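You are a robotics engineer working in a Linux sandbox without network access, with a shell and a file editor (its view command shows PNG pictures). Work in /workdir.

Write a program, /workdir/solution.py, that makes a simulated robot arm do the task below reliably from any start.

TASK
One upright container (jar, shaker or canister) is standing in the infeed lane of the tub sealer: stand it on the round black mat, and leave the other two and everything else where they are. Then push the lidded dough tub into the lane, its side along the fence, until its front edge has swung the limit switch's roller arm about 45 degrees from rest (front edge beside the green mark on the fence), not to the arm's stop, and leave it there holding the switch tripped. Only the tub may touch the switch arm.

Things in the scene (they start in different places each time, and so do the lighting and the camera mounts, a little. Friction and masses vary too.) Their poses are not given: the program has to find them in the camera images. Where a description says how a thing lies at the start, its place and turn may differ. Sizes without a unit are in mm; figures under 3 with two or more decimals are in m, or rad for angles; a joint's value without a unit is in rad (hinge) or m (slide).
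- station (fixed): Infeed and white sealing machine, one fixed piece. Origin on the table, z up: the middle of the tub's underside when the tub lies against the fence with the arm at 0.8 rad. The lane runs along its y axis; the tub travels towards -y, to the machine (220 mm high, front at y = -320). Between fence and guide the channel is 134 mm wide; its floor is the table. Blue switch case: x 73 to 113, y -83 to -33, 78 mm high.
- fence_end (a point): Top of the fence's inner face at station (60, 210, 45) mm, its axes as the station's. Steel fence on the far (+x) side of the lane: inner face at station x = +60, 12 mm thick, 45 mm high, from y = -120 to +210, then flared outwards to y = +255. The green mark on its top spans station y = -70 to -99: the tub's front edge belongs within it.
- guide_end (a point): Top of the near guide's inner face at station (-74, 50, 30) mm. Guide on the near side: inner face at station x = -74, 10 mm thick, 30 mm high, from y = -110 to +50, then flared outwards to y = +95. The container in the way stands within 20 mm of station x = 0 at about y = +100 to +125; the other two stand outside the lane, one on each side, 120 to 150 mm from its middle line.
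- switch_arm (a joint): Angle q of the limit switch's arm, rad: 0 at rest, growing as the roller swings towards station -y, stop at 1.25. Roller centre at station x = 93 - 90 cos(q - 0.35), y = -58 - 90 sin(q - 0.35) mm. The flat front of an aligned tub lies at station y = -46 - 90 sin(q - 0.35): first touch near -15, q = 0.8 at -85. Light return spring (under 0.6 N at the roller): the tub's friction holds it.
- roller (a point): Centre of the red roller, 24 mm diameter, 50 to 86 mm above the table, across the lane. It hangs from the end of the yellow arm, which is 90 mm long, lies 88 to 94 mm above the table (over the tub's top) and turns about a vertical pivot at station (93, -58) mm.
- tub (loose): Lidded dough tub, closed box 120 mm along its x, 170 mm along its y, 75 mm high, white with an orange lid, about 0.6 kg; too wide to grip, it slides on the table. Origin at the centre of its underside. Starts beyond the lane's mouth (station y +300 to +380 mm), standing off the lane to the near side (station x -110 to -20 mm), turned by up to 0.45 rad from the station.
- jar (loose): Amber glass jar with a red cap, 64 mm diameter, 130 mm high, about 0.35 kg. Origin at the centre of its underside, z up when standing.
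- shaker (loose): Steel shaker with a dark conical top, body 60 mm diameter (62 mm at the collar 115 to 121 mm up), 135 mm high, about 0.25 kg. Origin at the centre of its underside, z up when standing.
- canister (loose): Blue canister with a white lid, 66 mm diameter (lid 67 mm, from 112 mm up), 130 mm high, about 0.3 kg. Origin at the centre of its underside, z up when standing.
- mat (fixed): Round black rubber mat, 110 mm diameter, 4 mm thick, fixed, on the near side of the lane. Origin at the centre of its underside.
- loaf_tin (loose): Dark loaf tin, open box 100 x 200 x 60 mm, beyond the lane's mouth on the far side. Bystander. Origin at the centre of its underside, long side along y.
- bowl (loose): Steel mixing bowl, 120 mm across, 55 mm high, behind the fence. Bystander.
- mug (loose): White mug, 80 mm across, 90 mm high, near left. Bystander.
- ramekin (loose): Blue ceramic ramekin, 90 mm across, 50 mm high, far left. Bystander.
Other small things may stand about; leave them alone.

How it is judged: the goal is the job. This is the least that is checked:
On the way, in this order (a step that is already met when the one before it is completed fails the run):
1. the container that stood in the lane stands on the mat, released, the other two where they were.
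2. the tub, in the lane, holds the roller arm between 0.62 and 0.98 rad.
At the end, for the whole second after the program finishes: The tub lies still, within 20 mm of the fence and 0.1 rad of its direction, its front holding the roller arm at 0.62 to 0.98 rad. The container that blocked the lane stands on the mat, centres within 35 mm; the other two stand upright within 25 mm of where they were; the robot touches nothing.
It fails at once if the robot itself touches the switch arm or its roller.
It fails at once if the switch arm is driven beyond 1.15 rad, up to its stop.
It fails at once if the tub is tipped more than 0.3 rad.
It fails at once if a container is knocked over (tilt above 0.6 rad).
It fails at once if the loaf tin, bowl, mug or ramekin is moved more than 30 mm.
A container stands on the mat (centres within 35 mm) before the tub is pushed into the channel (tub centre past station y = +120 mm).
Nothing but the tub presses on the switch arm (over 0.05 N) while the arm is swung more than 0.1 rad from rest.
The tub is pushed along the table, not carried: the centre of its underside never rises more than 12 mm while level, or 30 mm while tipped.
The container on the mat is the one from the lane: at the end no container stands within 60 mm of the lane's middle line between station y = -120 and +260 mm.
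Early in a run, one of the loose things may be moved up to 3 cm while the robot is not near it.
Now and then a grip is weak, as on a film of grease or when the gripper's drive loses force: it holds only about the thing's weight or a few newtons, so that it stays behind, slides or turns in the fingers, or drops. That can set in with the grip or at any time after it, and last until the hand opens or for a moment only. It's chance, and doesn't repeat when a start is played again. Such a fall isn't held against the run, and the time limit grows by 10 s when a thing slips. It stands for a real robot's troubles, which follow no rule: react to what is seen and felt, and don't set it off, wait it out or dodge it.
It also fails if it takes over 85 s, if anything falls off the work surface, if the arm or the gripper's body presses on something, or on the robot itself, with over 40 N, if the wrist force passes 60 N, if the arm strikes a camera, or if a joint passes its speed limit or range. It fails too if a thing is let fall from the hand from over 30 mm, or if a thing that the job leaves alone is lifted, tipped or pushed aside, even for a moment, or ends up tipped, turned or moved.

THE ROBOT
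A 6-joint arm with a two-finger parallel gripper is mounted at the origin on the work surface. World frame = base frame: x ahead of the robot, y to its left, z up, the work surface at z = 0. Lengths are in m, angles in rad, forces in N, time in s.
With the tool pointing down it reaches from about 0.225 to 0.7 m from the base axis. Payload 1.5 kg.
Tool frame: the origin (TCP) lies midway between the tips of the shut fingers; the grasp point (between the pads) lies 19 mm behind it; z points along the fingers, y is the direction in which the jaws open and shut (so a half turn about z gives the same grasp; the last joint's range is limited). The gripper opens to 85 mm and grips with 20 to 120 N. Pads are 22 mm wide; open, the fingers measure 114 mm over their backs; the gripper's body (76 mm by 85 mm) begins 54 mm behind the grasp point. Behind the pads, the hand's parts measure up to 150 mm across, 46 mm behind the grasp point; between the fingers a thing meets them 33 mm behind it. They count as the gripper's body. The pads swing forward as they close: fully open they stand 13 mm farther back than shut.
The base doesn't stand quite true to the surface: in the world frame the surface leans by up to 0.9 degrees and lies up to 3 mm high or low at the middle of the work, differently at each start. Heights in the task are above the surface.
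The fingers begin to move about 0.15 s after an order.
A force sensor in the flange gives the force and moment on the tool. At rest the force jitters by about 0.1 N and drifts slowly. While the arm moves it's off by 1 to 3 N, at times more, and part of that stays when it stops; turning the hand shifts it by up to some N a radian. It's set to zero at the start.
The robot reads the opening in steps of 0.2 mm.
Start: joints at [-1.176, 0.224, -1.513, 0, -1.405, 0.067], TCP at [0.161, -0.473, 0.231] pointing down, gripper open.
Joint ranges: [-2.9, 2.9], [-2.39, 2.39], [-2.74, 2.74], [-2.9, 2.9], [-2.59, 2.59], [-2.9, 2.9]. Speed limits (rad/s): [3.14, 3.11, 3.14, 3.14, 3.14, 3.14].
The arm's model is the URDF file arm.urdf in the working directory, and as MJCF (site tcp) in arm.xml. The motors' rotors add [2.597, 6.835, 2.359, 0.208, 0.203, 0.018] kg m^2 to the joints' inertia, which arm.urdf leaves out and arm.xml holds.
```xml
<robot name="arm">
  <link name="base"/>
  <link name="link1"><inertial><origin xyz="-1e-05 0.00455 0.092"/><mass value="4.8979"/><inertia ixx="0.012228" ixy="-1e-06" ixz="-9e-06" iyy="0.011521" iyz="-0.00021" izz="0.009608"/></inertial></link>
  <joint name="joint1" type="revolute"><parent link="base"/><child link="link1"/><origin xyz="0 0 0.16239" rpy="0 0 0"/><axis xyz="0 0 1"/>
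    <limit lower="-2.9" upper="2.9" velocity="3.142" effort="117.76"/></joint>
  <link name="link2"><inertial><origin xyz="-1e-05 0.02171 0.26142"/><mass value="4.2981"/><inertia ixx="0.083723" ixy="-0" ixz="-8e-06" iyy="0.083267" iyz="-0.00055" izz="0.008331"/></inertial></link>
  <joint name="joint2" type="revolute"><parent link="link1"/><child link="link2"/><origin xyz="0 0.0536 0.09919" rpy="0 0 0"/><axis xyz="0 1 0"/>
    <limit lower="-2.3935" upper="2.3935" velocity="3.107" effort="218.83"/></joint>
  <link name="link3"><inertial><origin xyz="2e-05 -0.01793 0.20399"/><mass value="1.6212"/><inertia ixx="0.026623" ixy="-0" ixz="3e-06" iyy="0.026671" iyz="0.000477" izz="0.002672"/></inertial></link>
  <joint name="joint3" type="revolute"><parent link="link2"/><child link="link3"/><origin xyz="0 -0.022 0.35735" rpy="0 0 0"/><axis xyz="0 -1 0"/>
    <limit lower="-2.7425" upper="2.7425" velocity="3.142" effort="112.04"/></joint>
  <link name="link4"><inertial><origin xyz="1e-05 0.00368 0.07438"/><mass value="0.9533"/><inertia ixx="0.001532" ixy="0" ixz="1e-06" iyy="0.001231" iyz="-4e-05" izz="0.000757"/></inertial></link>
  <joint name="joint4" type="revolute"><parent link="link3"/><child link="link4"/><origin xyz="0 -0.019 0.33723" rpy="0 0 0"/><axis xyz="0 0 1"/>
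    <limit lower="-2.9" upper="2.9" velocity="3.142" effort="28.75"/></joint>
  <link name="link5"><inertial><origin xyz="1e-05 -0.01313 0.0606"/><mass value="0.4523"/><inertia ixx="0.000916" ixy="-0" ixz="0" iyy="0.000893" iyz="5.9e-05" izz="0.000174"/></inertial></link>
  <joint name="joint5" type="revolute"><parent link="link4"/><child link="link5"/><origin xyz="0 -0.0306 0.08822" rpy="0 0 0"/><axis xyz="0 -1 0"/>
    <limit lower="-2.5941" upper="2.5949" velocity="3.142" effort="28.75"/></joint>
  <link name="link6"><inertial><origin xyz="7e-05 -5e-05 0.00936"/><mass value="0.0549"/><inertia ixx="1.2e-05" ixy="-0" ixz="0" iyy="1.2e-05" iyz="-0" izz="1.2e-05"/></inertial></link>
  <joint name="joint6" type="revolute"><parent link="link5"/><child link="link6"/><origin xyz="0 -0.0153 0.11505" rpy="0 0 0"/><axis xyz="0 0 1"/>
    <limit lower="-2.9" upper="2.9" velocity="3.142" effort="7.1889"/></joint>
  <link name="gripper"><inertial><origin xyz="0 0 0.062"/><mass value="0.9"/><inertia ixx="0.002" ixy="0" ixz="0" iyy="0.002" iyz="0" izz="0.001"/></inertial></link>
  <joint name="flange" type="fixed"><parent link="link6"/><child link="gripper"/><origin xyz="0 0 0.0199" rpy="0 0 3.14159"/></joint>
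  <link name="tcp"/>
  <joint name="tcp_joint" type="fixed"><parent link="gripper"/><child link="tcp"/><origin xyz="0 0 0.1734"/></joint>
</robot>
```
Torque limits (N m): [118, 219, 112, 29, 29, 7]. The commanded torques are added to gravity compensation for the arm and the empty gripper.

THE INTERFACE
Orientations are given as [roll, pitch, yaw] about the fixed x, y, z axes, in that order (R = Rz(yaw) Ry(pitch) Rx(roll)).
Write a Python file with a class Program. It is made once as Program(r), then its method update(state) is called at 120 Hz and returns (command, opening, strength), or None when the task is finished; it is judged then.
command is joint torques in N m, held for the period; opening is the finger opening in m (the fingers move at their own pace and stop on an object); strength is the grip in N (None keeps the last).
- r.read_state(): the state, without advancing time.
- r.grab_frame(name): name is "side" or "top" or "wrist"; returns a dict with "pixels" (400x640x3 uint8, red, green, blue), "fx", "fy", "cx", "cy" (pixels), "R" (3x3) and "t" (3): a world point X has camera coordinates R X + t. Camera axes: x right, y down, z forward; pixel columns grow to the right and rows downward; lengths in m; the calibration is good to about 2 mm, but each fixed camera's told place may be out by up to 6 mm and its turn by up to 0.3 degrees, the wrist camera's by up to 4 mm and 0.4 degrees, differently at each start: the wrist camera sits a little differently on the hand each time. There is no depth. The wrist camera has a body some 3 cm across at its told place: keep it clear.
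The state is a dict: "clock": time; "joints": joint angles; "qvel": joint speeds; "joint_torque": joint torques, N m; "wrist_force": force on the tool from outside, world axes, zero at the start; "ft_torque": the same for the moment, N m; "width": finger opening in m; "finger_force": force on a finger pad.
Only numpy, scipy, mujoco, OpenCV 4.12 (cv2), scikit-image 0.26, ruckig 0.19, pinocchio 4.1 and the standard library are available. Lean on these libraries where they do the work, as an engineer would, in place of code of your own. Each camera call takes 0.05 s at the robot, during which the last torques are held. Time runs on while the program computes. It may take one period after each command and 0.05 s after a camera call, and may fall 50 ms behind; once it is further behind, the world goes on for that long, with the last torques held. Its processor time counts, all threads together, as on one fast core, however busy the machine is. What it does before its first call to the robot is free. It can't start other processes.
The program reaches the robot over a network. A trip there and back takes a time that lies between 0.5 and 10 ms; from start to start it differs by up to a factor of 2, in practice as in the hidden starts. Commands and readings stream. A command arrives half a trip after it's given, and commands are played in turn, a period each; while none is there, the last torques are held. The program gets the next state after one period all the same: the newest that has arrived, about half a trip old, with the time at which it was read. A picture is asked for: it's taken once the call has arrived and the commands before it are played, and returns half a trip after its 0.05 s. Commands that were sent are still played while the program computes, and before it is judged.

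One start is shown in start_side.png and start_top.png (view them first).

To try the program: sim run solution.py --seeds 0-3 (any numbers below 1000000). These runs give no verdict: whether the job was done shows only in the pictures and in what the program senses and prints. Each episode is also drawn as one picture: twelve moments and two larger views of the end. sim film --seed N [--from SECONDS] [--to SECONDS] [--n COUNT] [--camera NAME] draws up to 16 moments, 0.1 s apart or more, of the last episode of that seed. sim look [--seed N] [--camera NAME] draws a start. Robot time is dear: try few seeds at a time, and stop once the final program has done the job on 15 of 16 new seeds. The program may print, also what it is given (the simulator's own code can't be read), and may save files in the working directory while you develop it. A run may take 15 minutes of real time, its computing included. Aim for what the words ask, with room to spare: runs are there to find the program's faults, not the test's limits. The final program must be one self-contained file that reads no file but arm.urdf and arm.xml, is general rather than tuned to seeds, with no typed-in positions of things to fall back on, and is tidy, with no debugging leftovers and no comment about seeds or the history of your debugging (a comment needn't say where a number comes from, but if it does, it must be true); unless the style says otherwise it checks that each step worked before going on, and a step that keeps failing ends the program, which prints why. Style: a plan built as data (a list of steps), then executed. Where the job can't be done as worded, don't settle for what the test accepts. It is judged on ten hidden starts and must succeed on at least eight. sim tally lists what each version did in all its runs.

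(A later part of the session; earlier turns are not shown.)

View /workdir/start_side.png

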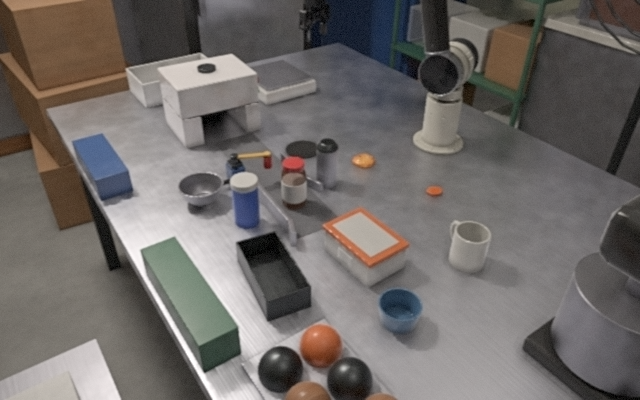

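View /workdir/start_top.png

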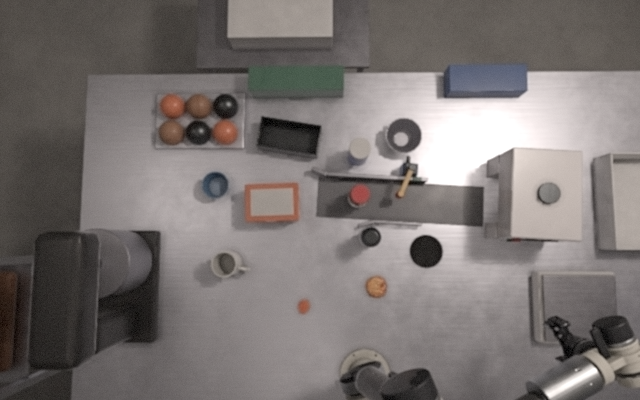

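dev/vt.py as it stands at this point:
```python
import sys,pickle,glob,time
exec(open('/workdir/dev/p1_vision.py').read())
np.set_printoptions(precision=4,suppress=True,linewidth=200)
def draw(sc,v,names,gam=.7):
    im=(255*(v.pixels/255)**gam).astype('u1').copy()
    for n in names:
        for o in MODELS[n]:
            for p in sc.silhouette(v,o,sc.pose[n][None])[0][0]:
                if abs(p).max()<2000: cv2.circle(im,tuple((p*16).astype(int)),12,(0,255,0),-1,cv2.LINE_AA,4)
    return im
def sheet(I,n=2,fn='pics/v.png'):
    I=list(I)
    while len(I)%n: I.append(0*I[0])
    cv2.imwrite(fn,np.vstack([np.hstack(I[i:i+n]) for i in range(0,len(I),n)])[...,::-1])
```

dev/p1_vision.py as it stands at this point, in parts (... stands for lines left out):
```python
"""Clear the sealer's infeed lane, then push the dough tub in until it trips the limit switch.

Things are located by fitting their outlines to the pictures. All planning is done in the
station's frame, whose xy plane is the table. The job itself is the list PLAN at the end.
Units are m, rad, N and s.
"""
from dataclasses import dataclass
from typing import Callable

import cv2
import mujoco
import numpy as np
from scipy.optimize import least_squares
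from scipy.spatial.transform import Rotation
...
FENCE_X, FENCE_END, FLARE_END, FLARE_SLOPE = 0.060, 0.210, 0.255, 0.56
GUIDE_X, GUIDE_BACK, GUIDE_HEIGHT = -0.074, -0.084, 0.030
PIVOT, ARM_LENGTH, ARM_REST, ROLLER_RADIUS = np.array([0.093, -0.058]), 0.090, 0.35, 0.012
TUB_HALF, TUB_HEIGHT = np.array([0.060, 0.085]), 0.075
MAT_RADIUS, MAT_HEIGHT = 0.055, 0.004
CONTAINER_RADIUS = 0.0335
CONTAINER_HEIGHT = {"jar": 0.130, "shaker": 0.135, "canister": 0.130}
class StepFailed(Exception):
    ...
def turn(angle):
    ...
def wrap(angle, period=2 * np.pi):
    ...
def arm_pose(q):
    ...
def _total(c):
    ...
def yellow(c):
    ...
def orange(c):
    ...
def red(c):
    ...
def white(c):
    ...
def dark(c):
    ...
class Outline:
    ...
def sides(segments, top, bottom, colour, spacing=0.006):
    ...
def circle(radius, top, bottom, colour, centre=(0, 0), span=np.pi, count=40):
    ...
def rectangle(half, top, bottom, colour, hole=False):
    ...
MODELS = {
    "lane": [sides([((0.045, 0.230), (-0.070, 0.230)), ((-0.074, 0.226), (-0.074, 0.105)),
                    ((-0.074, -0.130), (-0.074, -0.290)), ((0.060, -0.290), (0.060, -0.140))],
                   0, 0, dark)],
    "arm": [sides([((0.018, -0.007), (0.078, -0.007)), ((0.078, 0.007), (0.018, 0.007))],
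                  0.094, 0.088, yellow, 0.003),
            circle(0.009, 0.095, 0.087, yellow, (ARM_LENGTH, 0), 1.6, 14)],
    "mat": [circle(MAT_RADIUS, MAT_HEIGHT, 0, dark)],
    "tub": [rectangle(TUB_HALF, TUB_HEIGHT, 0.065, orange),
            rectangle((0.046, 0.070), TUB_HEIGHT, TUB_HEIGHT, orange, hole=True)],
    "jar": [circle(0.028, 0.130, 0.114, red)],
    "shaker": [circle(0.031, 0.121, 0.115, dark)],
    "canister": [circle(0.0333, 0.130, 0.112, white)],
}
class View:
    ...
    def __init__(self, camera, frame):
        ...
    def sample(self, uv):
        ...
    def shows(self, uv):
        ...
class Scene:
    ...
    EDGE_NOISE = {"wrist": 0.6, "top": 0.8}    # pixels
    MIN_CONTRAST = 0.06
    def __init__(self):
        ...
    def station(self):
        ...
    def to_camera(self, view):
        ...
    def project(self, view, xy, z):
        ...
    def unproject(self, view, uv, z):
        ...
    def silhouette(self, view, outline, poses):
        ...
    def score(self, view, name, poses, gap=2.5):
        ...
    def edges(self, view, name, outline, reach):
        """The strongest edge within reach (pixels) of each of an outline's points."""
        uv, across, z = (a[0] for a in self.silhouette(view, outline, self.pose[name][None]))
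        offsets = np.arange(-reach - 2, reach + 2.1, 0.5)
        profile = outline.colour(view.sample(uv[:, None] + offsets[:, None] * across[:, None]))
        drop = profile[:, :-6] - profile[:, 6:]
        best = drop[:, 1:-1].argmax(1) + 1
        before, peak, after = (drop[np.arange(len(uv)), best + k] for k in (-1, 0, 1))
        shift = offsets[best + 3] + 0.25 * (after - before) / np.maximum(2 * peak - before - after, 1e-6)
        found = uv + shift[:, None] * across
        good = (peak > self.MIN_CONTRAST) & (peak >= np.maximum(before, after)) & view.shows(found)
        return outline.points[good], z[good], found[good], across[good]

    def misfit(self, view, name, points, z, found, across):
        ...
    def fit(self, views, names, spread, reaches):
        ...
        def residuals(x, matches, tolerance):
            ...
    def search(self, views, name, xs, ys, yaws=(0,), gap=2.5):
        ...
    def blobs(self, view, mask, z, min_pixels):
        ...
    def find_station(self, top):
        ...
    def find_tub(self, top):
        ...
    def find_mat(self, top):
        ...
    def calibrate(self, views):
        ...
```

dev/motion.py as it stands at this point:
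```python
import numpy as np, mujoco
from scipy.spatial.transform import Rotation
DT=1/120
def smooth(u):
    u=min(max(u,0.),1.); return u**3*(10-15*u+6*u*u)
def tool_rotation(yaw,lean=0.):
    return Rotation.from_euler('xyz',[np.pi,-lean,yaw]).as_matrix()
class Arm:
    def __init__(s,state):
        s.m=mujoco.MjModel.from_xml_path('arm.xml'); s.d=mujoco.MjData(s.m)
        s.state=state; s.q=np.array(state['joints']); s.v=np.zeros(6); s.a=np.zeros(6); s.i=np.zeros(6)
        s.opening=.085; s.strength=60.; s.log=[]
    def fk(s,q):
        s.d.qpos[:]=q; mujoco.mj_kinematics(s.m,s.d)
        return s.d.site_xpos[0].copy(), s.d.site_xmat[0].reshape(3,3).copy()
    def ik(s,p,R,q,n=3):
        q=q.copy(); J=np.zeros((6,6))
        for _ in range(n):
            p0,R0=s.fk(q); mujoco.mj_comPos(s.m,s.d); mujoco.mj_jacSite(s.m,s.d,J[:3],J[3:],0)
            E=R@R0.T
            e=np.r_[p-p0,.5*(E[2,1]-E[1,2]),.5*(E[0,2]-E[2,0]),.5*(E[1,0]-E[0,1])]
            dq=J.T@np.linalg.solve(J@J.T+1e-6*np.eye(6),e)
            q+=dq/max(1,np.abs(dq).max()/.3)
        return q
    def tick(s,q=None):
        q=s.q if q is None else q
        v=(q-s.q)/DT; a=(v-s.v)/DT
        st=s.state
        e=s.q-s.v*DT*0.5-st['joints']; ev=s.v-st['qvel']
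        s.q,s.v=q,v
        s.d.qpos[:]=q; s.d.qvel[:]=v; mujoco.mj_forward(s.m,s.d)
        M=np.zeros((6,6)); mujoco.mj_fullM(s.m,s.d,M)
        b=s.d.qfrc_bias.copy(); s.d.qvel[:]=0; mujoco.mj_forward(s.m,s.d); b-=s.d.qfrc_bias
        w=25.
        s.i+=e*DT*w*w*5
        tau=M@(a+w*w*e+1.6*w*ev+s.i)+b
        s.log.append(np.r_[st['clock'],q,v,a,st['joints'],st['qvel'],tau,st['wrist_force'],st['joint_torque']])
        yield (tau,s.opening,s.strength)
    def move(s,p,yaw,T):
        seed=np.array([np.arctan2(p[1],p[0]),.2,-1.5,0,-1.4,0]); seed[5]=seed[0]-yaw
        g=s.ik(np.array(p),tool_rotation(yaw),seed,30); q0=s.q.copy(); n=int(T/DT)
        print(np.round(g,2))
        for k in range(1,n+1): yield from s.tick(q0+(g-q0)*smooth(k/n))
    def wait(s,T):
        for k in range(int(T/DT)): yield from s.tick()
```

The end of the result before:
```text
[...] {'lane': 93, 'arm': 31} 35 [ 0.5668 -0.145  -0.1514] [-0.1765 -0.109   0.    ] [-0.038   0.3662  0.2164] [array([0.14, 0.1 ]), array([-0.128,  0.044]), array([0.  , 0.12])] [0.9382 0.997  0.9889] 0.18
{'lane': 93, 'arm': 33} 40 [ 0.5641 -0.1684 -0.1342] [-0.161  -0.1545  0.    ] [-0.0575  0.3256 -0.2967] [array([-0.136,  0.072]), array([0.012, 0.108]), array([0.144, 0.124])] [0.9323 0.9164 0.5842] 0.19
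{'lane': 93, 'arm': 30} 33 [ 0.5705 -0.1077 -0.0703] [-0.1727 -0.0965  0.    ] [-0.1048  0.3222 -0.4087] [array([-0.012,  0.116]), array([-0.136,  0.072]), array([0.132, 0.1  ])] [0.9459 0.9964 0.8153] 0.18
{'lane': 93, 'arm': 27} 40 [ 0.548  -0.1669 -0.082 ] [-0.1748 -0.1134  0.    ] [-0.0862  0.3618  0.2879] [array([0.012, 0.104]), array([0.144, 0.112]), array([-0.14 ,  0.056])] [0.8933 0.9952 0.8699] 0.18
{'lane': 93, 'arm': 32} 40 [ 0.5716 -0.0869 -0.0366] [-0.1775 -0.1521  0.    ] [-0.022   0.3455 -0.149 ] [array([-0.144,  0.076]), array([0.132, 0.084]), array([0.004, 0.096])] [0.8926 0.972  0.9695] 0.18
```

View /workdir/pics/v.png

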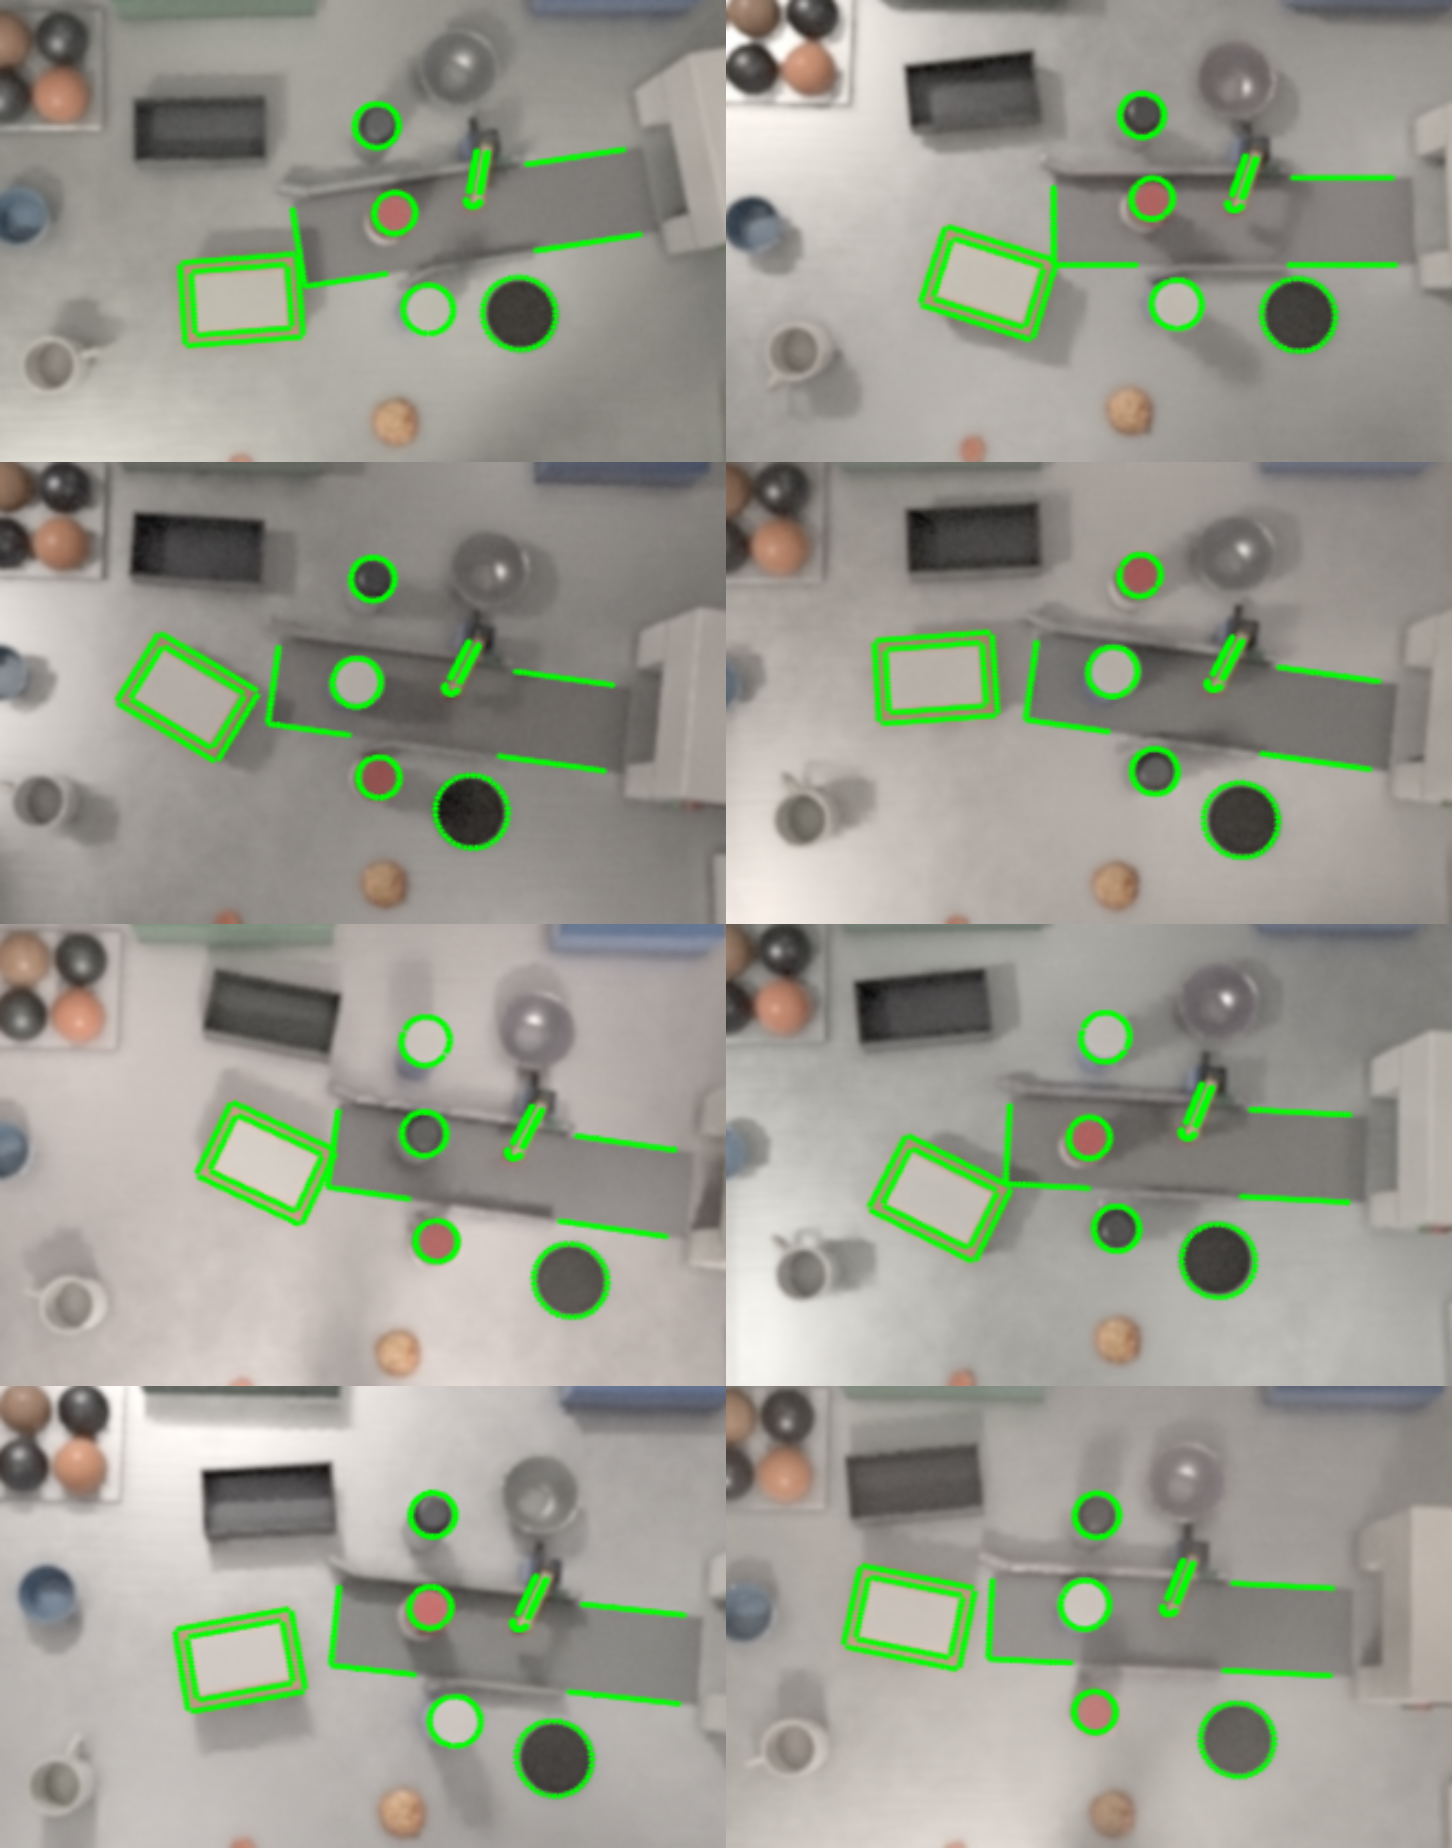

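```bash
cd /workdir; cat > dev/t2.py <<'E'
exec(open('dev/vt.py').read())
def report(sc,W,names):
  for n in names:
    for o in MODELS[n]:
      for v in W:
        p,z,f,a=sc.edges(v,n,o,4)
        if len(p)<5: continue
        xy=np.array([sc.unproject(v,f[i:i+1],z[i])[0] for i in range(len(f))]);loc=(xy-sc.pose[n][:2])@turn(sc.pose[n][2])
        idx=[np.argmin(np.abs(o.points-q).sum(1)) for q in p];N=o.normals[idx];d=((loc-p)*N).sum(1)*1e3
        g=np.round(np.arctan2(N[:,1],N[:,0])/(np.pi/2)).astype(int)%4
        print(n,v.camera,' '.join('%s:%5.1f(%d)'%('+x +y -x -y'.split()[k],np.median(d[g==k]),(g==k).sum()) for k in range(4) if (g==k).sum()>2))
if __name__=='__main__':
  F,L=pickle.load(open(glob.glob('data/sv0*')[0],'rb'))
  V=[View(f['name'],f) for f in F];top=V[0];W=V[2:7]
  sc=Scene();sc.find_station(top);sc.find_mat(top);sc.find_tub(top);print(sc.pose['station']);t=time.time()
  print(sc.calibrate([top]+W[:3]),time.time()-t);print(sc.pose)
  print(sc.fit([W[3]],['tub'],{'tub':(.02,.02,.1)},(16,8,4)))
  for n in CONTAINER_HEIGHT:
    print(sc.search([top,W[0]],n,np.arange(-.2,.2,.004),np.arange(0,.2,.004)),sc.fit(W[:3],[n],{n:(.02,.02,0)},(8,4)))
  report(sc,W+[top],MODELS)
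  sheet([draw(sc,v,MODELS) for v in W+[top]])
E
python dev/t2.py
```

View /workdir/pics/v.png

```text
[ 0.5668 -0.145   0.      0.      0.     -0.1514]
{'lane': 264, 'arm': 154, 'mat': 81} 0.24029111862182617
{'station': array([ 0.5613, -0.1488,  0.005 ,  0.0199, -0.0059, -0.1494]), 'wrist': array([ 0.0016,  0.0025, -0.0023, -0.0009, -0.0023, -0.0033]), 'top': array([-0.001 , -0.0032,  0.0073,  0.0009, -0.002 , -0.001 ]), 'lane': array([0., 0., 0.]), 'arm': array([ 0.093 , -0.058 ,  2.7916]), 'mat': array([-0.1758, -0.1092,  0.    ]), 'tub': array([-0.038 ,  0.3662,  0.2164])}
{'tub': 70}
0.7958611 {'jar': 24}
0.9057977 {'shaker': 54}
0.8903645 {'canister': 48}
lane wrist +y: -0.4(11) -x: -0.2(21)
lane wrist +x: -0.4(18) +y: -0.1(20) -x:  0.1(48)
lane wrist +x:  0.2(3) +y:  0.6(20) -x: -0.1(30)
lane wrist +y:  4.1(3) -x:  1.0(21)
lane wrist +y:  0.3(20) -x: -0.1(20)
lane top +x: -1.1(25) +y: -0.2(20) -x: -0.4(48)
arm wrist +y:  0.4(21) -y:  1.0(20)
arm wrist +y:  0.4(21) -y:  0.2(21)
arm wrist +y:  0.0(10) -y:  1.6(7)
arm wrist +y: -2.4(5) -y:  1.2(12)
arm top +y: 10.8(14) -y:  2.3(21)
arm wrist +x: -0.1(6) +y:  0.0(4) -y: -0.1(4)
arm wrist +x:  0.1(6) +y:  0.8(4) -y: -0.4(4)
arm wrist +x: -0.2(6) +y:  0.3(4) -y:  0.5(4)
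arm wrist +x:  0.2(6) +y: -0.7(4) -y:  1.4(4)
arm top +x: -1.5(6) +y:  7.6(4) -y: -1.7(4)
mat wrist +x:  0.4(5) +y:  0.4(10) -x: -2.0(7)
mat wrist +x: -0.6(10)
mat wrist +x: -0.2(10) +y: -1.1(7) -y: -0.2(7)
mat top +x: -5.5(10) +y: -6.9(10) -x: -2.0(10) -y:  0.2(10)
tub wrist -x: -0.4(6) -y:  0.0(19)
tub wrist +y: -0.1(19) -x:  0.2(27)
tub wrist -x: -1.3(6) -y:  0.3(19)
tub top +x: -1.1(27) +y:  0.6(19) -x:  0.9(27) -y:  0.5(19)
tub wrist +x:  1.8(3) +y:  2.2(11)
tub wrist +x:  1.2(22) -y: -0.1(13)
tub wrist +x:  2.5(3) +y:  2.1(12)
tub top +x:  0.7(22) +y:  3.9(14) -x:  4.8(22) -y: -0.4(14)
jar wrist +y: -2.2(9) -x: -0.1(9) -y: -0.8(7)
jar wrist +x: -2.1(3) +y: -0.2(10) -x:  0.5(7)
jar top +x: -1.8(10) +y: -4.8(10) -x: -5.4(10) -y: -0.4(10)
shaker wrist +x: -0.4(10) +y: -0.6(10) -x: -2.1(10) -y: -2.1(10)
shaker wrist +x: -0.2(10) +y: -0.6(10) -x: -3.3(5) -y: -2.3(9)
shaker wrist +x: -0.0(10) +y:  0.1(10) -x: -1.9(5) -y: -3.0(4)
shaker top +x: -2.9(10) +y: -3.5(10) -x: -2.0(10) -y: -1.0(10)
canister wrist +x: -2.1(10) +y: -3.2(10) -x: -0.4(10) -y: -0.2(10)
canister wrist +x: -0.2(10) +y: -1.9(10) -x: -2.4(10) -y: -1.2(10)
canister wrist +x: -2.0(10) +y:  0.0(10) -x: -0.5(10) -y: -2.8(10)
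canister wrist +y:  2.5(4) -x:  1.9(4)
canister wrist +x: -0.3(10) +y: -0.6(10)
canister top +x:  1.1(10) +y: -0.2(10) -x:  0.7(10) -y:  2.3(10)
```

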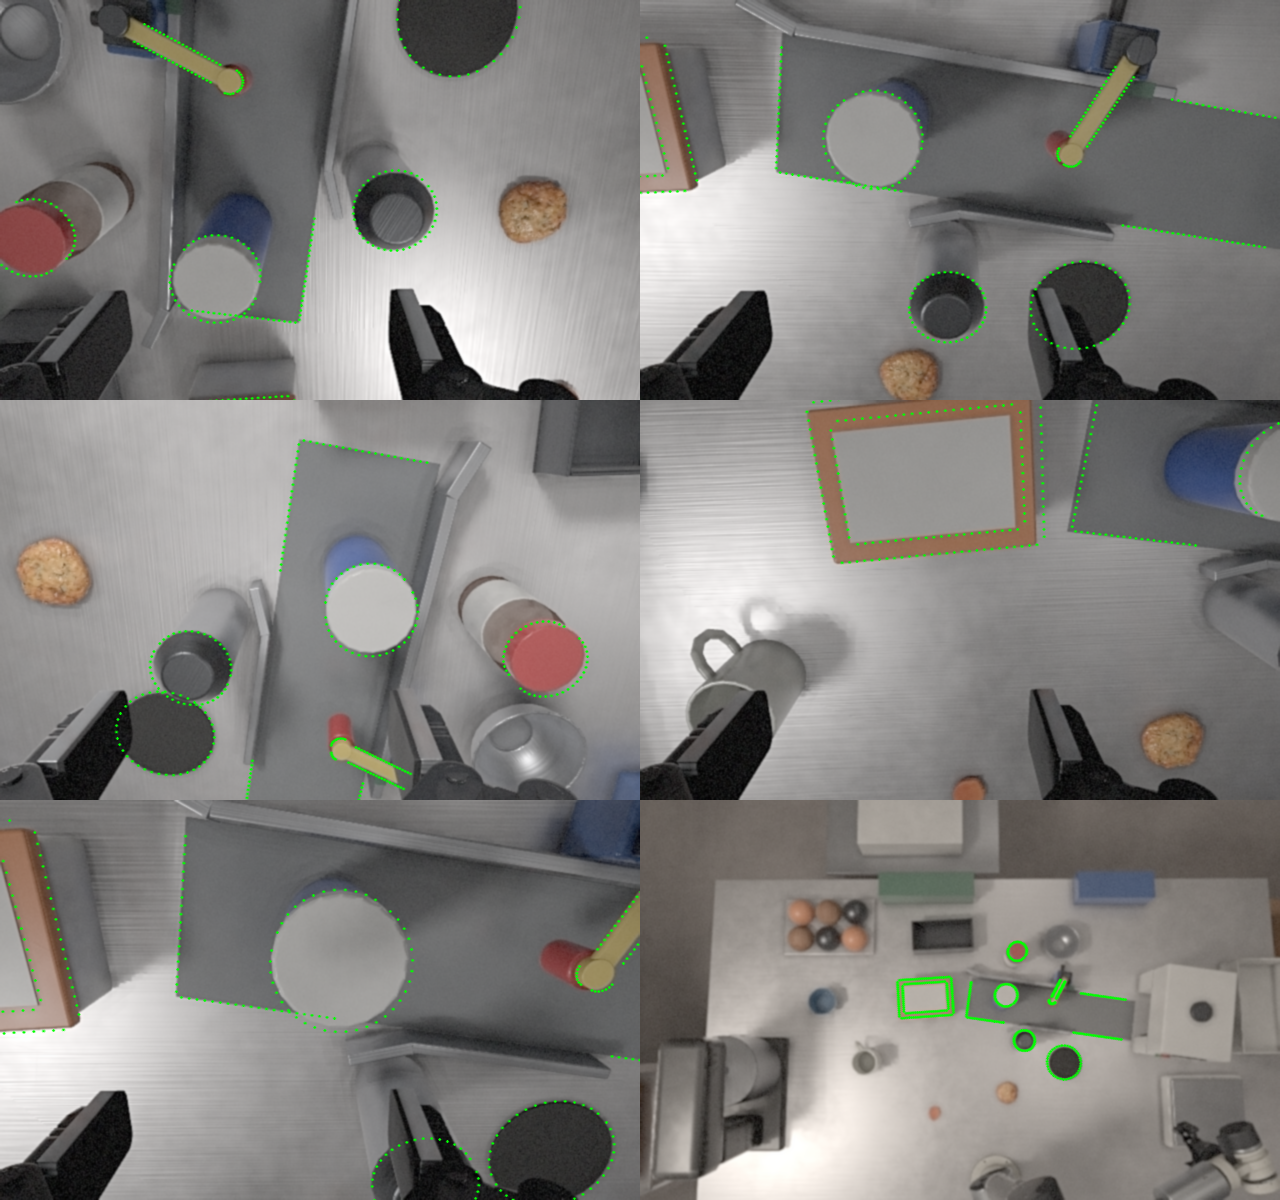

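```bash
cd /workdir; cat > dev/p2_motion.py <<'E'


# ---------------------------------------------------------------- motion
# A hand pose is (x, y, z, yaw, lean) of the TCP in the station's frame. At lean 0 the fingers
# point straight down; yaw is the direction of the side that carries the camera, square to the
# jaws; a positive lean swings the fingertips forward in that direction.

DT = 1 / 120
OPEN = 0.085


class Arm:
    """Joint control and path following. Motions are generators that yield one command a period."""

    BANDWIDTH = 30.0
    DRY_FRICTION = np.array([5.6, 12.0, 6.8, 1.6, 1.6, 0.41])
    VISCOUS_FRICTION = np.array([5.0, 14.0, 3.6, 0.8, 0.8, 0.3])
    MAX_JOINT_SPEED = 2.2

    def __init__(self, scene):
        self.scene = scene
        self.model = mujoco.MjModel.from_xml_path("arm.xml")
        self.data = mujoco.MjData(self.model)
        self.state = None
        self.q = None
        self.integral = np.zeros(6)
        self.opening, self.strength = OPEN, 80.0
        self.forces = deque(maxlen=12)

    def sense(self, state):
        self.state = state
        self.forces.append(np.array(state["wrist_force"]))
        if self.q is None:
            self.q = np.array(state["joints"])

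    def force(self, samples=3):
        return np.mean(list(self.forces)[-samples:], 0)

    def forward(self, q):
        self.data.qpos[:] = q
        mujoco.mj_kinematics(self.model, self.data)
        return self.data.site_xpos[0].copy(), self.data.site_xmat[0].reshape(3, 3).copy()

    def pose(self, q=None):
        """Hand pose at the joint angles q, by default the commanded ones."""
        p, R = self.forward(self.q if q is None else q)
        R_station, origin = self.scene.station()
        R = R_station.T @ R
        return np.r_[R_station.T @ (p - origin), np.arctan2(R[1, 0], R[0, 0]), np.arcsin(R[2, 0])]

    def solve(self, poses):
        """Joint angles along a run of closely spaced hand poses that starts at the present one."""
        R_station, origin = self.scene.station()
        turns = Rotation.from_euler("xyz", np.c_[np.full(len(poses), np.pi), -poses[:, 4], poses[:, 3]])
        q, path, J = self.q.copy(), [], np.zeros((6, 6))
        for p, R in zip(poses[:, :3] @ R_station.T + origin, R_station @ turns.as_matrix()):
            for _ in range(10):
                p_now, R_now = self.forward(q)
                error = np.concatenate([p - p_now, cv2.Rodrigues(R @ R_now.T)[0][:, 0]])
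                if np.abs(error).max() < 2e-5:
                    break
                mujoco.mj_comPos(self.model, self.data)
                mujoco.mj_jacSite(self.model, self.data, J[:3], J[3:], 0)
                q = q + np.linalg.solve(J, error)
            if np.abs(error).max() > 1e-3 or (np.abs(q) > self.model.jnt_range[:, 1] - 0.05).any():
                raise StepFailed(f"the point {np.round(p, 3)} is out of reach")
            path.append(q)
        return np.array(path)

    def track(self, q, v, a):
        """One period of computed-torque control with friction compensation."""
        self.q = q
        w = self.BANDWIDTH
        error = q - 1.5 * DT * v - self.state["joints"]    # readings lag the command
        self.integral += 8 * w * w * error * DT
        self.data.qpos[:], self.data.qvel[:] = q, 0
        mujoco.mj_forward(self.model, self.data)
        gravity = self.data.qfrc_bias.copy()
        self.data.qvel[:] = v
        mujoco.mj_forward(self.model, self.data)
        self.data.qacc[:] = a + w * w * error + 1.3 * w * (v - 1.5 * DT * a - self.state["qvel"]) + self.integral
        torque = np.zeros(6)
        mujoco.mj_mulM(self.model, self.data, torque, self.data.qacc)
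        torque += self.data.qfrc_bias - gravity + self.DRY_FRICTION * np.tanh(v / 0.004) + self.VISCOUS_FRICTION * v
        return torque, self.opening, self.strength

    def hold(self, seconds):
        for _ in range(round(seconds / DT)):
            yield self.track(self.q, np.zeros(6), np.zeros(6))

    def rest(self):
        """Settle and leave a zero torque standing, so that the arm stays put during a pause."""
        yield from self.hold(0.12)
        self.integral[:] = 0
        yield np.zeros(6), self.opening, self.strength

    def set_jaws(self, opening):
        """Order an opening and wait until the fingers have stopped."""
        self.opening = opening
        yield from self.hold(0.25)
        for _ in range(20):
            before = self.state["width"]
            yield from self.hold(0.1)
            if abs(self.state["width"] - before) < 3e-4:
                break

    def move(self, waypoints, speed=0.45, stop=None, rounding=0.0):
        """Go through hand poses, cutting corners over the length `rounding`.

        Brakes hard as soon as stop() is true, and returns whether that happened.
        """
        corners = np.vstack([self.pose(), waypoints])
        run = np.r_[0, np.cumsum(np.linalg.norm(np.diff(corners, axis=0) * (1, 1, 1, 0.15, 0.3), axis=1))]
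        if run[-1] < 2e-4:
            return False
        s = np.linspace(0, run[-1], int(np.clip(run[-1] / 0.006, 4, 60)))
        poses = np.column_stack([np.interp(s, run, column) for column in corners.T])
        half = min(round(rounding / 2 / s[1]), len(s) - 1)
        if half:
            padded = np.pad(poses, ((half, half), (0, 0)), "reflect", reflect_type="odd")
            poses = uniform_filter1d(padded, 2 * half + 1, axis=0)[half:-half]
        joints = self.solve(poses)
        joints += np.outer(1 - s / s[-1], self.q - joints[0])
        path = CubicSpline(s, joints)

        profile, now, out = ruckig.Ruckig(1, DT), ruckig.InputParameter(1), ruckig.OutputParameter(1)
        now.current_position, now.target_position = [0.0], [s[-1]]
        now.max_velocity = [min(speed, self.MAX_JOINT_SPEED / np.abs(path(s, 1)).max())]
        now.max_acceleration, now.max_jerk = [max(3.5 * speed, 0.3)], [max(25 * speed, 3.0)]
        stopped, result = False, ruckig.Result.Working
        while result == ruckig.Result.Working:
            if not stopped and stop is not None and stop():
                stopped = True
                now.control_interface = ruckig.ControlInterface.Velocity
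                now.max_acceleration, now.max_jerk = [2.5], [80.0]
            result = profile.update(now, out)
            out.pass_to_input(now)
            at, v, a = out.new_position[0], out.new_velocity[0], out.new_acceleration[0]
            yield self.track(path(at), path(at, 1) * v, path(at, 1) * a + path(at, 2) * v * v)
        return stopped

    def pressing(self, limit):
        """A stop condition: the wrist force has changed by more than limit from what it is now."""
        zero = self.force(6)
        return lambda: np.linalg.norm(self.force() - zero) > limit
E
python - <<'E'
s=open('/workdir/dev/p1_vision.py').read()
s=s.replace("from dataclasses","from collections import deque\nfrom dataclasses").replace("import numpy as np\n","import numpy as np\nimport ruckig\nfrom scipy.interpolate import CubicSpline\nfrom scipy.ndimage import uniform_filter1d\n")
old=s[s.index("        offsets = np.arange(-reach"):s.index("        return outline.points[good]")]
new='''        offsets = np.arange(-reach - 4, reach + 4.1, 0.5)
        colours = view.sample(uv[:, None] + offsets[:, None] * across[:, None])
        profile = outline.colour(colours)
        drop = profile[:, :-6] - profile[:, 6:]
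        best = drop[:, 5:-5].argmax(1) + 5
        row = np.arange(len(uv))
        is_edge = drop[row, best] >= np.maximum(np.maximum(drop[row, best - 1], drop[row, best + 1]), self.MIN_CONTRAST)
        # The colour measures are not linear, so the edge is put where the raw colour is half way.
        window = colours[row[:, None], best[:, None] + np.arange(-3, 10)]
        change = window[:, 0] - window[:, -1]
        share = ((window - window[:, -1:]) * change[:, None]).sum(-1) / ((change ** 2).sum(-1, keepdims=True) + 1e-6)
        found = uv + (offsets[best - 3] + np.trapezoid(share.clip(0, 1), dx=0.5))[:, None] * across
        good = is_edge & view.shows(found)
'''
s=s.replace(old,new)
open('/workdir/dev/p1_vision.py','w').write(s)
E
cat > dev/sv_tail.py <<'E'
import pickle,os,time
class Program:
    def __init__(s,r):
        s.r=r; s.scene=Scene(); s.arm=Arm(s.scene); s.g=s.run(); s.log=[]
    def run(s):
        a=s.arm; F=[]
        def g(n):
            yield from a.rest()
            f=s.r.grab_frame(n); f['name']=n; f['q']=a.state['joints']; F.append(f)
        yield from g('top'); v=View('top',F[0]); s.scene.find_station(v); s.scene.find_tub(v); tb=s.scene.pose['tub']
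        up=a.pose(); up[2]=.3
        first=[up]
        for p in [(-.03,-.04,.3,1.57,0),(-.02,.03,.3,0,0),(-.02,.03,.32,-1.57,0),(-.02,.11,.25,-1.57,0),(0,.11,.19,-.5,0),(tb[0],tb[1],.27,0,0),(tb[0],tb[1],.18,-1.57,.15)]:
            yield from a.move(first+[p],rounding=.08 if first else 0); first=[]; yield from g('wrist')
        pickle.dump((F,np.array(s.log)),open(f'/workdir/data/sw_{time.time():.3f}.pkl','wb'))
    def update(s,st):
        s.arm.sense(st)
        c=next(s.g,None)
        if c: s.log.append(np.r_[st['clock'],s.arm.q,st['joints'],st['qvel'],c[0],st['wrist_force']])
        return c
E
cat dev/p1_vision.py dev/p2_motion.py dev/sv_tail.py > dev/survey.py; sim run dev/survey.py --seeds 4
```

```text
seed 4: ran (10.54 s, 0.05 s of it while the program computed)
  peaks (forces smoothed over 0.04 s; joint_speed as a share of its limit): {'wrist_N': 3.1, 'joint_speed': 0.68}
seed 4 drawn, picture: /workdir/pics/film_11_4.png
1 run
```

```bash
cd /workdir; cat > dev/t3.py <<'E'
import pickle,glob,numpy as np
np.set_printoptions(precision=2,suppress=True,linewidth=200)
F,L=pickle.load(open(sorted(glob.glob('data/sw*'))[0],'rb'))
for r in L[::20]: print('%.2f'%r[0],'v',r[13:19],'e',(r[1:7]-1.5*r[13:19]/120-r[7:13])*1e3,'tau',r[19:25],'F',r[25:])
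E
python dev/t3.py; sim run dev/survey.py --seeds 1,8,9
```

```text
0.00 v [-0.  0. -0. -0. -0.  0.] e [ 0.   -0.01  0.01  0.01  0.01 -0.  ] tau [ 0.03 -0.14  0.07  0.01  0.01 -0.  ] F [0. 0. 0.]
0.27 v [-0.    0.    0.01  0.   -0.   -0.  ] e [ 0.04 -0.13  0.19  0.   -0.53  0.03] tau [ -0.06 -15.33  10.08  -0.03  -2.07   0.06] F [-0.03  0.24 -0.51]
0.43 v [-0.   -0.08  0.41  0.   -0.48  0.  ] e [ 0.07 -0.07  0.6  -0.03 -0.63 -0.11] tau [ -0.21 -17.97  19.34  -0.12  -2.88   0.03] F [-0.43  0.84 -1.72]
0.60 v [ 0.33 -0.15  0.32  0.   -0.46 -0.65] e [ 0.79 -0.1  -0.8   0.06  0.37 -0.96] tau [ 21.85 -20.45  -9.25   0.19  -1.13  -0.79] F [-1.35 -1.61  1.98]
0.77 v [ 0.7  -0.18 -0.22  0.    0.03 -1.26] e [ 0.02  0.07 -0.25 -0.28  1.01 -0.97] tau [ 9.34 -9.97 -5.72 -0.58  1.73 -0.83] F [-0.13  0.49  0.54]
0.93 v [ 0.7  -0.07 -0.08 -0.    0.01 -1.24] e [ 0.01  0.11  0.16 -0.42  0.07 -0.48] tau [ 9.47 -8.95 -5.58 -0.51  1.63 -0.82] F [ 1.9  -0.1  -0.65]
1.10 v [ 0.7   0.04  0.04 -0.    0.   -1.24] e [ 0.04  0.24  0.36 -0.51  0.3  -0.49] tau [ 9.03 18.39  9.3  -0.5  -1.14 -0.82] F [ 3.65 -0.67  1.17]
1.27 v [ 0.68  0.15  0.17 -0.   -0.   -1.27] e [-0.01  0.09  0.14 -0.54 -1.73 -0.55] tau [ 8.59 19.04  9.41 -0.5  -2.08 -0.83] F [ 3.95 -1.58 -0.23]
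1.43 v [ 0.64  0.26  0.3   0.   -0.04 -1.3 ] e [ 0.    0.14  0.12 -0.5   0.18 -0.57] tau [ 8.38 20.86 10.12 -0.5  -1.7  -0.85] F [ 6.8   0.07 -0.04]
1.60 v [ 0.59  0.36  0.43 -0.   -0.07 -1.35] e [-0.    0.13  0.18 -0.38 -0.01 -0.6 ] tau [ 8.1  22.42 10.78 -0.49 -1.75 -0.86] F [ 5.03 -0.41  0.18]
1.77 v [ 0.53  0.45  0.57 -0.   -0.12 -1.38] e [-0.02  0.14  0.15 -0.24 -0.04 -0.64] tau [ 6.17 20.39  9.97 -0.56 -1.84 -0.84] F [ 7.17 -0.06 -0.26]
1.93 v [ 0.27  0.29  0.38 -0.   -0.09 -0.78] e [-0.31 -0.27 -0.4  -0.16  0.02 -0.27] tau [ 0.85  3.84  3.1  -0.93 -1.8  -0.57] F [7.72 1.39 0.18]
2.10 v [ 0.02  0.02  0.03 -0.   -0.   -0.06] e [-0.18 -0.22 -0.35 -0.12  0.02  0.26] tau [ 3.53  7.75  4.88 -1.02 -1.42 -0.41] F [6.14 2.35 0.24]
2.27 v [-0. -0. -0.  0. -0.  0.] e [ 0.02 -0.05 -0.12 -0.12 -0.04  0.05] tau [ 0.32  0.27 -0.42 -0.99 -0.1  -0.02] F [ 5.66  2.44 -0.02]
2.49 v [ 0.06 -0.02 -0.02  0.    0.    0.81] e [ 0.09 -0.15 -0.18 -0.08  0.16  0.62] tau [  8.81 -14.04  -7.65   0.04   1.24   0.89] F [5.88 1.18 0.15]
2.66 v [ 0.16 -0.02 -0.03  0.    0.    2.09] e [ 0.07  0.03  0.05 -0.1   1.18  1.28] tau [  7.27 -13.    -7.15  -0.06   1.96   1.13] F [6.07 0.94 0.86]
2.83 v [ 0.16 -0.01 -0.02  0.   -0.    2.13] e [-0.02  0.03  0.03 -0.13 -0.12  0.92] tau [  6.61 -12.57  -6.91  -0.12   1.6    1.1 ] F [5.59 0.25 0.61]
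2.99 v [ 0.16 -0.   -0.01 -0.    0.    2.13] e [ 0.   -0.06 -0.09 -0.11  0.36  0.88] tau [  6.72 -11.92  -6.98  -0.14   1.1    1.1 ] F [ 5.36  0.53 -0.35]
3.16 v [ 0.16 -0.    0.   -0.    0.    2.05] e [ 0.01 -0.3  -0.35 -0.11  0.44  0.99] tau [ 5.65  1.23  2.55 -0.21  0.25  1.01] F [ 4.39 -1.65  0.85]
3.33 v [ 0.05 -0.    0.   -0.    0.    0.68] e [-0.11  0.24  0.35 -0.12  0.26  0.09] tau [ 3.53  3.68  3.48 -0.3   0.39  0.45] F [ 4.27 -1.5   0.63]
3.49 v [ 0.  0.  0. -0. -0.  0.] e [ 0.09  0.3   0.45 -0.09  0.26 -0.28] tau [ 0.66  0.45  1.14 -0.23  0.76  0.02] F [ 3.63 -1.61 -0.16]
3.71 v [ 0.   -0.    0.01  0.   -0.    0.18] e [ 0.08  0.3   0.5  -0.12  0.04  1.41] tau [ 0.35  4.64  8.66 -0.04 -1.53  0.61] F [ 3.4  -1.25  0.06]
3.88 v [-0.    0.01  0.06 -0.   -0.06  1.66] e [ 0.06  0.33 -0.02 -0.09 -0.08  1.04] tau [ 0.56 14.72  7.95 -0.03 -1.72  1.11] F [ 2.23 -0.68 -0.97]
4.04 v [-0.    0.    0.07  0.   -0.07  2.13] e [ 0.09 -0.23 -0.08 -0.11  0.13  1.09] tau [ 1.13 12.58  7.26 -0.07 -1.71  1.1 ] F [ 1.17 -2.05 -1.91]
4.21 v [ 0.    0.    0.07 -0.   -0.07  2.13] e [ 0.07 -0.07  0.01 -0.1  -0.01  0.86] tau [ 1.21 13.1   7.4  -0.09 -1.73  1.1 ] F [ 1.16 -0.73 -0.59]
4.38 v [ 0.    0.01  0.08  0.   -0.07  2.1 ] e [ 0.08 -0.03 -0.03 -0.12 -0.01  0.95] tau [ 1.54 12.91  7.1  -0.13 -1.72  1.05] F [-0.14  0.53 -0.42]
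4.54 v [ 0.    0.    0.03  0.   -0.03  0.92] e [ 0.06  0.2  -0.   -0.12 -0.    0.29] tau [ 1.76 11.67  6.24 -0.14 -1.62  0.51] F [-0.21  1.9  -0.96]
4.71 v [-0. -0.  0. -0. -0.  0.] e [ 0.07  0.35  0.18 -0.1  -0.26 -0.25] tau [ 2.07  7.7   0.67 -0.15 -0.13  0.02] F [-0.11  1.57 -0.24]
4.93 v [ 0.02  0.   -0.02  0.   -0.    0.  ] e [ 0.24  0.2  -0.12 -0.07  0.38  0.23] tau [  9.27 -11.85 -10.53   0.12   2.01   0.44] F [-0.46  0.94  0.6 ]
5.10 v [ 0.3  -0.08 -0.44  0.    0.37  0.3 ] e [ 0.36 -0.14 -0.64 -0.09  0.45  0.05] tau [ 14.14 -12.72 -15.38   0.23   2.41   0.55] F [-0.04  1.29  0.47]
5.27 v [ 0.41 -0.01 -0.48 -0.    0.48  0.39] e [-0.07  0.12  0.16 -0.11 -0.05 -0.03] tau [ 5.22  0.15 -5.24 -0.17  1.86  0.54] F [0.63 1.26 0.05]
5.43 v [ 0.13  0.02 -0.13 -0.    0.15  0.13] e [-0.37  0.1   0.46 -0.15 -0.49 -0.05] tau [-0.52 10.43 -1.98 -0.4   1.33  0.43] F [-0.86  2.8  -1.42]
5.60 v [-0. -0. -0. -0.  0.  0.] e [-0.07  0.21  0.11 -0.13 -0.15  0.11] tau [-0.11  3.66  0.03 -0.16  0.03  0.02] F [-0.25  1.77  0.17]
5.82 v [ 0.    0.02  0.   -0.    0.   -0.18] e [-0.11  0.22 -0.24 -0.09  0.57 -1.37] tau [-1.74 17.25 -8.84 -0.03  1.98 -0.6 ] F [-0.53  0.85  0.97]
5.98 v [-0.01  0.11 -0.06  0.    0.18 -1.57] e [-0.4   0.1  -0.02 -0.14  0.09 -0.92] tau [-6.99 20.52 -8.4  -0.13  2.02 -1.09] F [-0.35  0.64  0.38]
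6.15 v [-0.    0.17 -0.07 -0.    0.23 -2.13] e [ 0.14  0.03  0.02 -0.09  0.01 -1.17] tau [-5.98 15.99 -7.06 -0.12  1.87 -1.11] F [ 0.5   0.21 -1.09]
6.32 v [-0.01  0.16 -0.04  0.    0.2  -1.89] e [ 0.   -0.03  0.01 -0.13 -0.05 -0.92] tau [-5.54 11.15 -6.43 -0.18  1.67 -0.91] F [ 0.42 -1.23 -0.21]
6.48 v [ 0.    0.04 -0.01 -0.    0.05 -0.46] e [-0.39 -0.18  0.01 -0.11 -0.19  0.13] tau [-4.46  7.53 -5.93 -0.29  1.51 -0.42] F [ 1.26 -1.18 -0.42]
6.65 v [ 0. -0. -0.  0. -0.  0.] e [-0.44  0.03 -0.25 -0.14  0.07  0.16] tau [-5.14  1.7  -1.71 -0.37  0.07 -0.02] F [ 1.67 -1.03  0.66]
6.87 v [ 0.06 -0.03 -0.02 -0.    0.   -0.  ] e [ 0.38 -0.21 -0.23 -0.08 -0.81 -0.69] tau [ 12.54 -19.94  -7.8    0.16  -2.09  -0.45] F [ 1.78 -2.15 -0.23]
7.03 v [ 0.45 -0.18 -0.03 -0.   -0.15 -0.14] e [ 0.49 -0.16  0.05 -0.03  0.01  0.33] tau [ 17.65 -21.25  -5.87   0.25  -2.02  -0.48] F [ 2.51 -2.81 -0.64]
7.20 v [ 0.71 -0.15  0.13 -0.   -0.29 -0.17] e [ 0.11  0.16  0.46 -0.08 -0.2   0.19] tau [ 9.87 -8.65 10.81 -0.06 -2.   -0.48] F [ 1.5  -1.81 -0.44]
7.37 v [ 0.7   0.01  0.34 -0.   -0.34 -0.18] e [-0.02  0.12  0.21 -0.1  -0.08 -0.11] tau [ 7.04 18.43 10.47 -0.16 -1.97 -0.48] F [ 3.23 -1.72 -0.25]
7.53 v [ 0.39  0.09  0.3  -0.   -0.22 -0.11] e [-0.41  0.06 -0.22 -0.17  0.19 -0.13] tau [-1.34 12.53  4.03 -0.43 -1.64 -0.45] F [3.37 0.24 0.86]
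7.70 v [ 0.03  0.01  0.03  0.   -0.02 -0.  ] e [-0.25 -0.13 -0.3  -0.14  0.21 -0.04] tau [ 2.49  9.08  4.85 -0.32 -1.58 -0.4 ] F [ 3.63 -0.7   0.19]
7.87 v [-0. -0.  0.  0. -0.  0.] e [-0.01  0.02 -0.09 -0.11  0.05 -0.21] tau [ 0.18  1.43 -0.33 -0.24 -0.06 -0.03] F [ 3.89 -1.53 -0.17]
8.09 v [ 0.02 -0.05 -0.17 -0.04  0.18  0.74] e [ 0.1  -0.14 -0.32  0.94  0.3   0.78] tau [  7.14 -17.53 -13.7   -1.39   2.23   0.85] F [ 3.05 -2.2  -0.15]
8.26 v [ 0.09 -0.08 -0.4  -0.17  0.41  2.01] e [ 0.05  0.01 -0.15 -0.06  0.17  1.29] tau [ 7.38 -9.52 -8.14 -1.66  1.97  1.12] F [ 3.05 -0.66  1.08]
8.43 v [ 0.12  0.04 -0.24 -0.23  0.26  2.12] e [-0.03  0.34  0.24 -0.03 -0.27  0.88] tau [ 6.21 20.74 -5.63 -1.58  1.66  1.1 ] F [-0.71 -0.77  0.04]
8.59 v [ 0.11  0.19 -0.06 -0.21  0.07  2.11] e [-0.03  0.16  0.19 -0.01 -0.23  0.87] tau [ 5.77 21.28 -4.48 -1.49  1.5   1.09] F [-0.39 -1.06 -0.72]
8.76 v [ 0.06  0.31  0.13 -0.12 -0.12  1.99] e [-0.05  0.13  0.43  0.09 -0.66  0.89] tau [ 4.76 17.88  9.91 -1.33 -1.91  0.99] F [ 0.31  1.97 -0.5 ]
8.93 v [-0.    0.14  0.09  0.   -0.08  0.72] e [ 0.06 -0.29 -0.16 -0.11  0.08  0.16] tau [ 4.41  0.97  5.66 -1.15 -1.6   0.47] F [-0.07  2.55  0.09]
9.09 v [ 0. -0.  0. -0. -0.  0.] e [ 0.12 -0.06 -0.08 -0.21  0.01 -0.23] tau [ 1.22  0.52 -0.03  0.15 -0.09  0.02] F [-0.18  1.76  0.43]
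seed 1: ran (10.67 s)
  peaks (forces smoothed over 0.04 s; joint_speed as a share of its limit): {'wrist_N': 2.79, 'joint_speed': 0.68}
seed 8: ran (10.62 s)
  peaks (forces smoothed over 0.04 s; joint_speed as a share of its limit): {'wrist_N': 2.8, 'joint_speed': 0.68}
seed 9: ran (10.73 s, 0.06 s of it while the program computed)
  peaks (forces smoothed over 0.04 s; joint_speed as a share of its limit): {'wrist_N': 2.86, 'joint_speed': 0.68}
seed 1 drawn, picture: /workdir/pics/film_14_1.png
seed 8 drawn, picture: /workdir/pics/film_14_8.png
seed 9 drawn, picture: /workdir/pics/film_14_9.png
3 run
```

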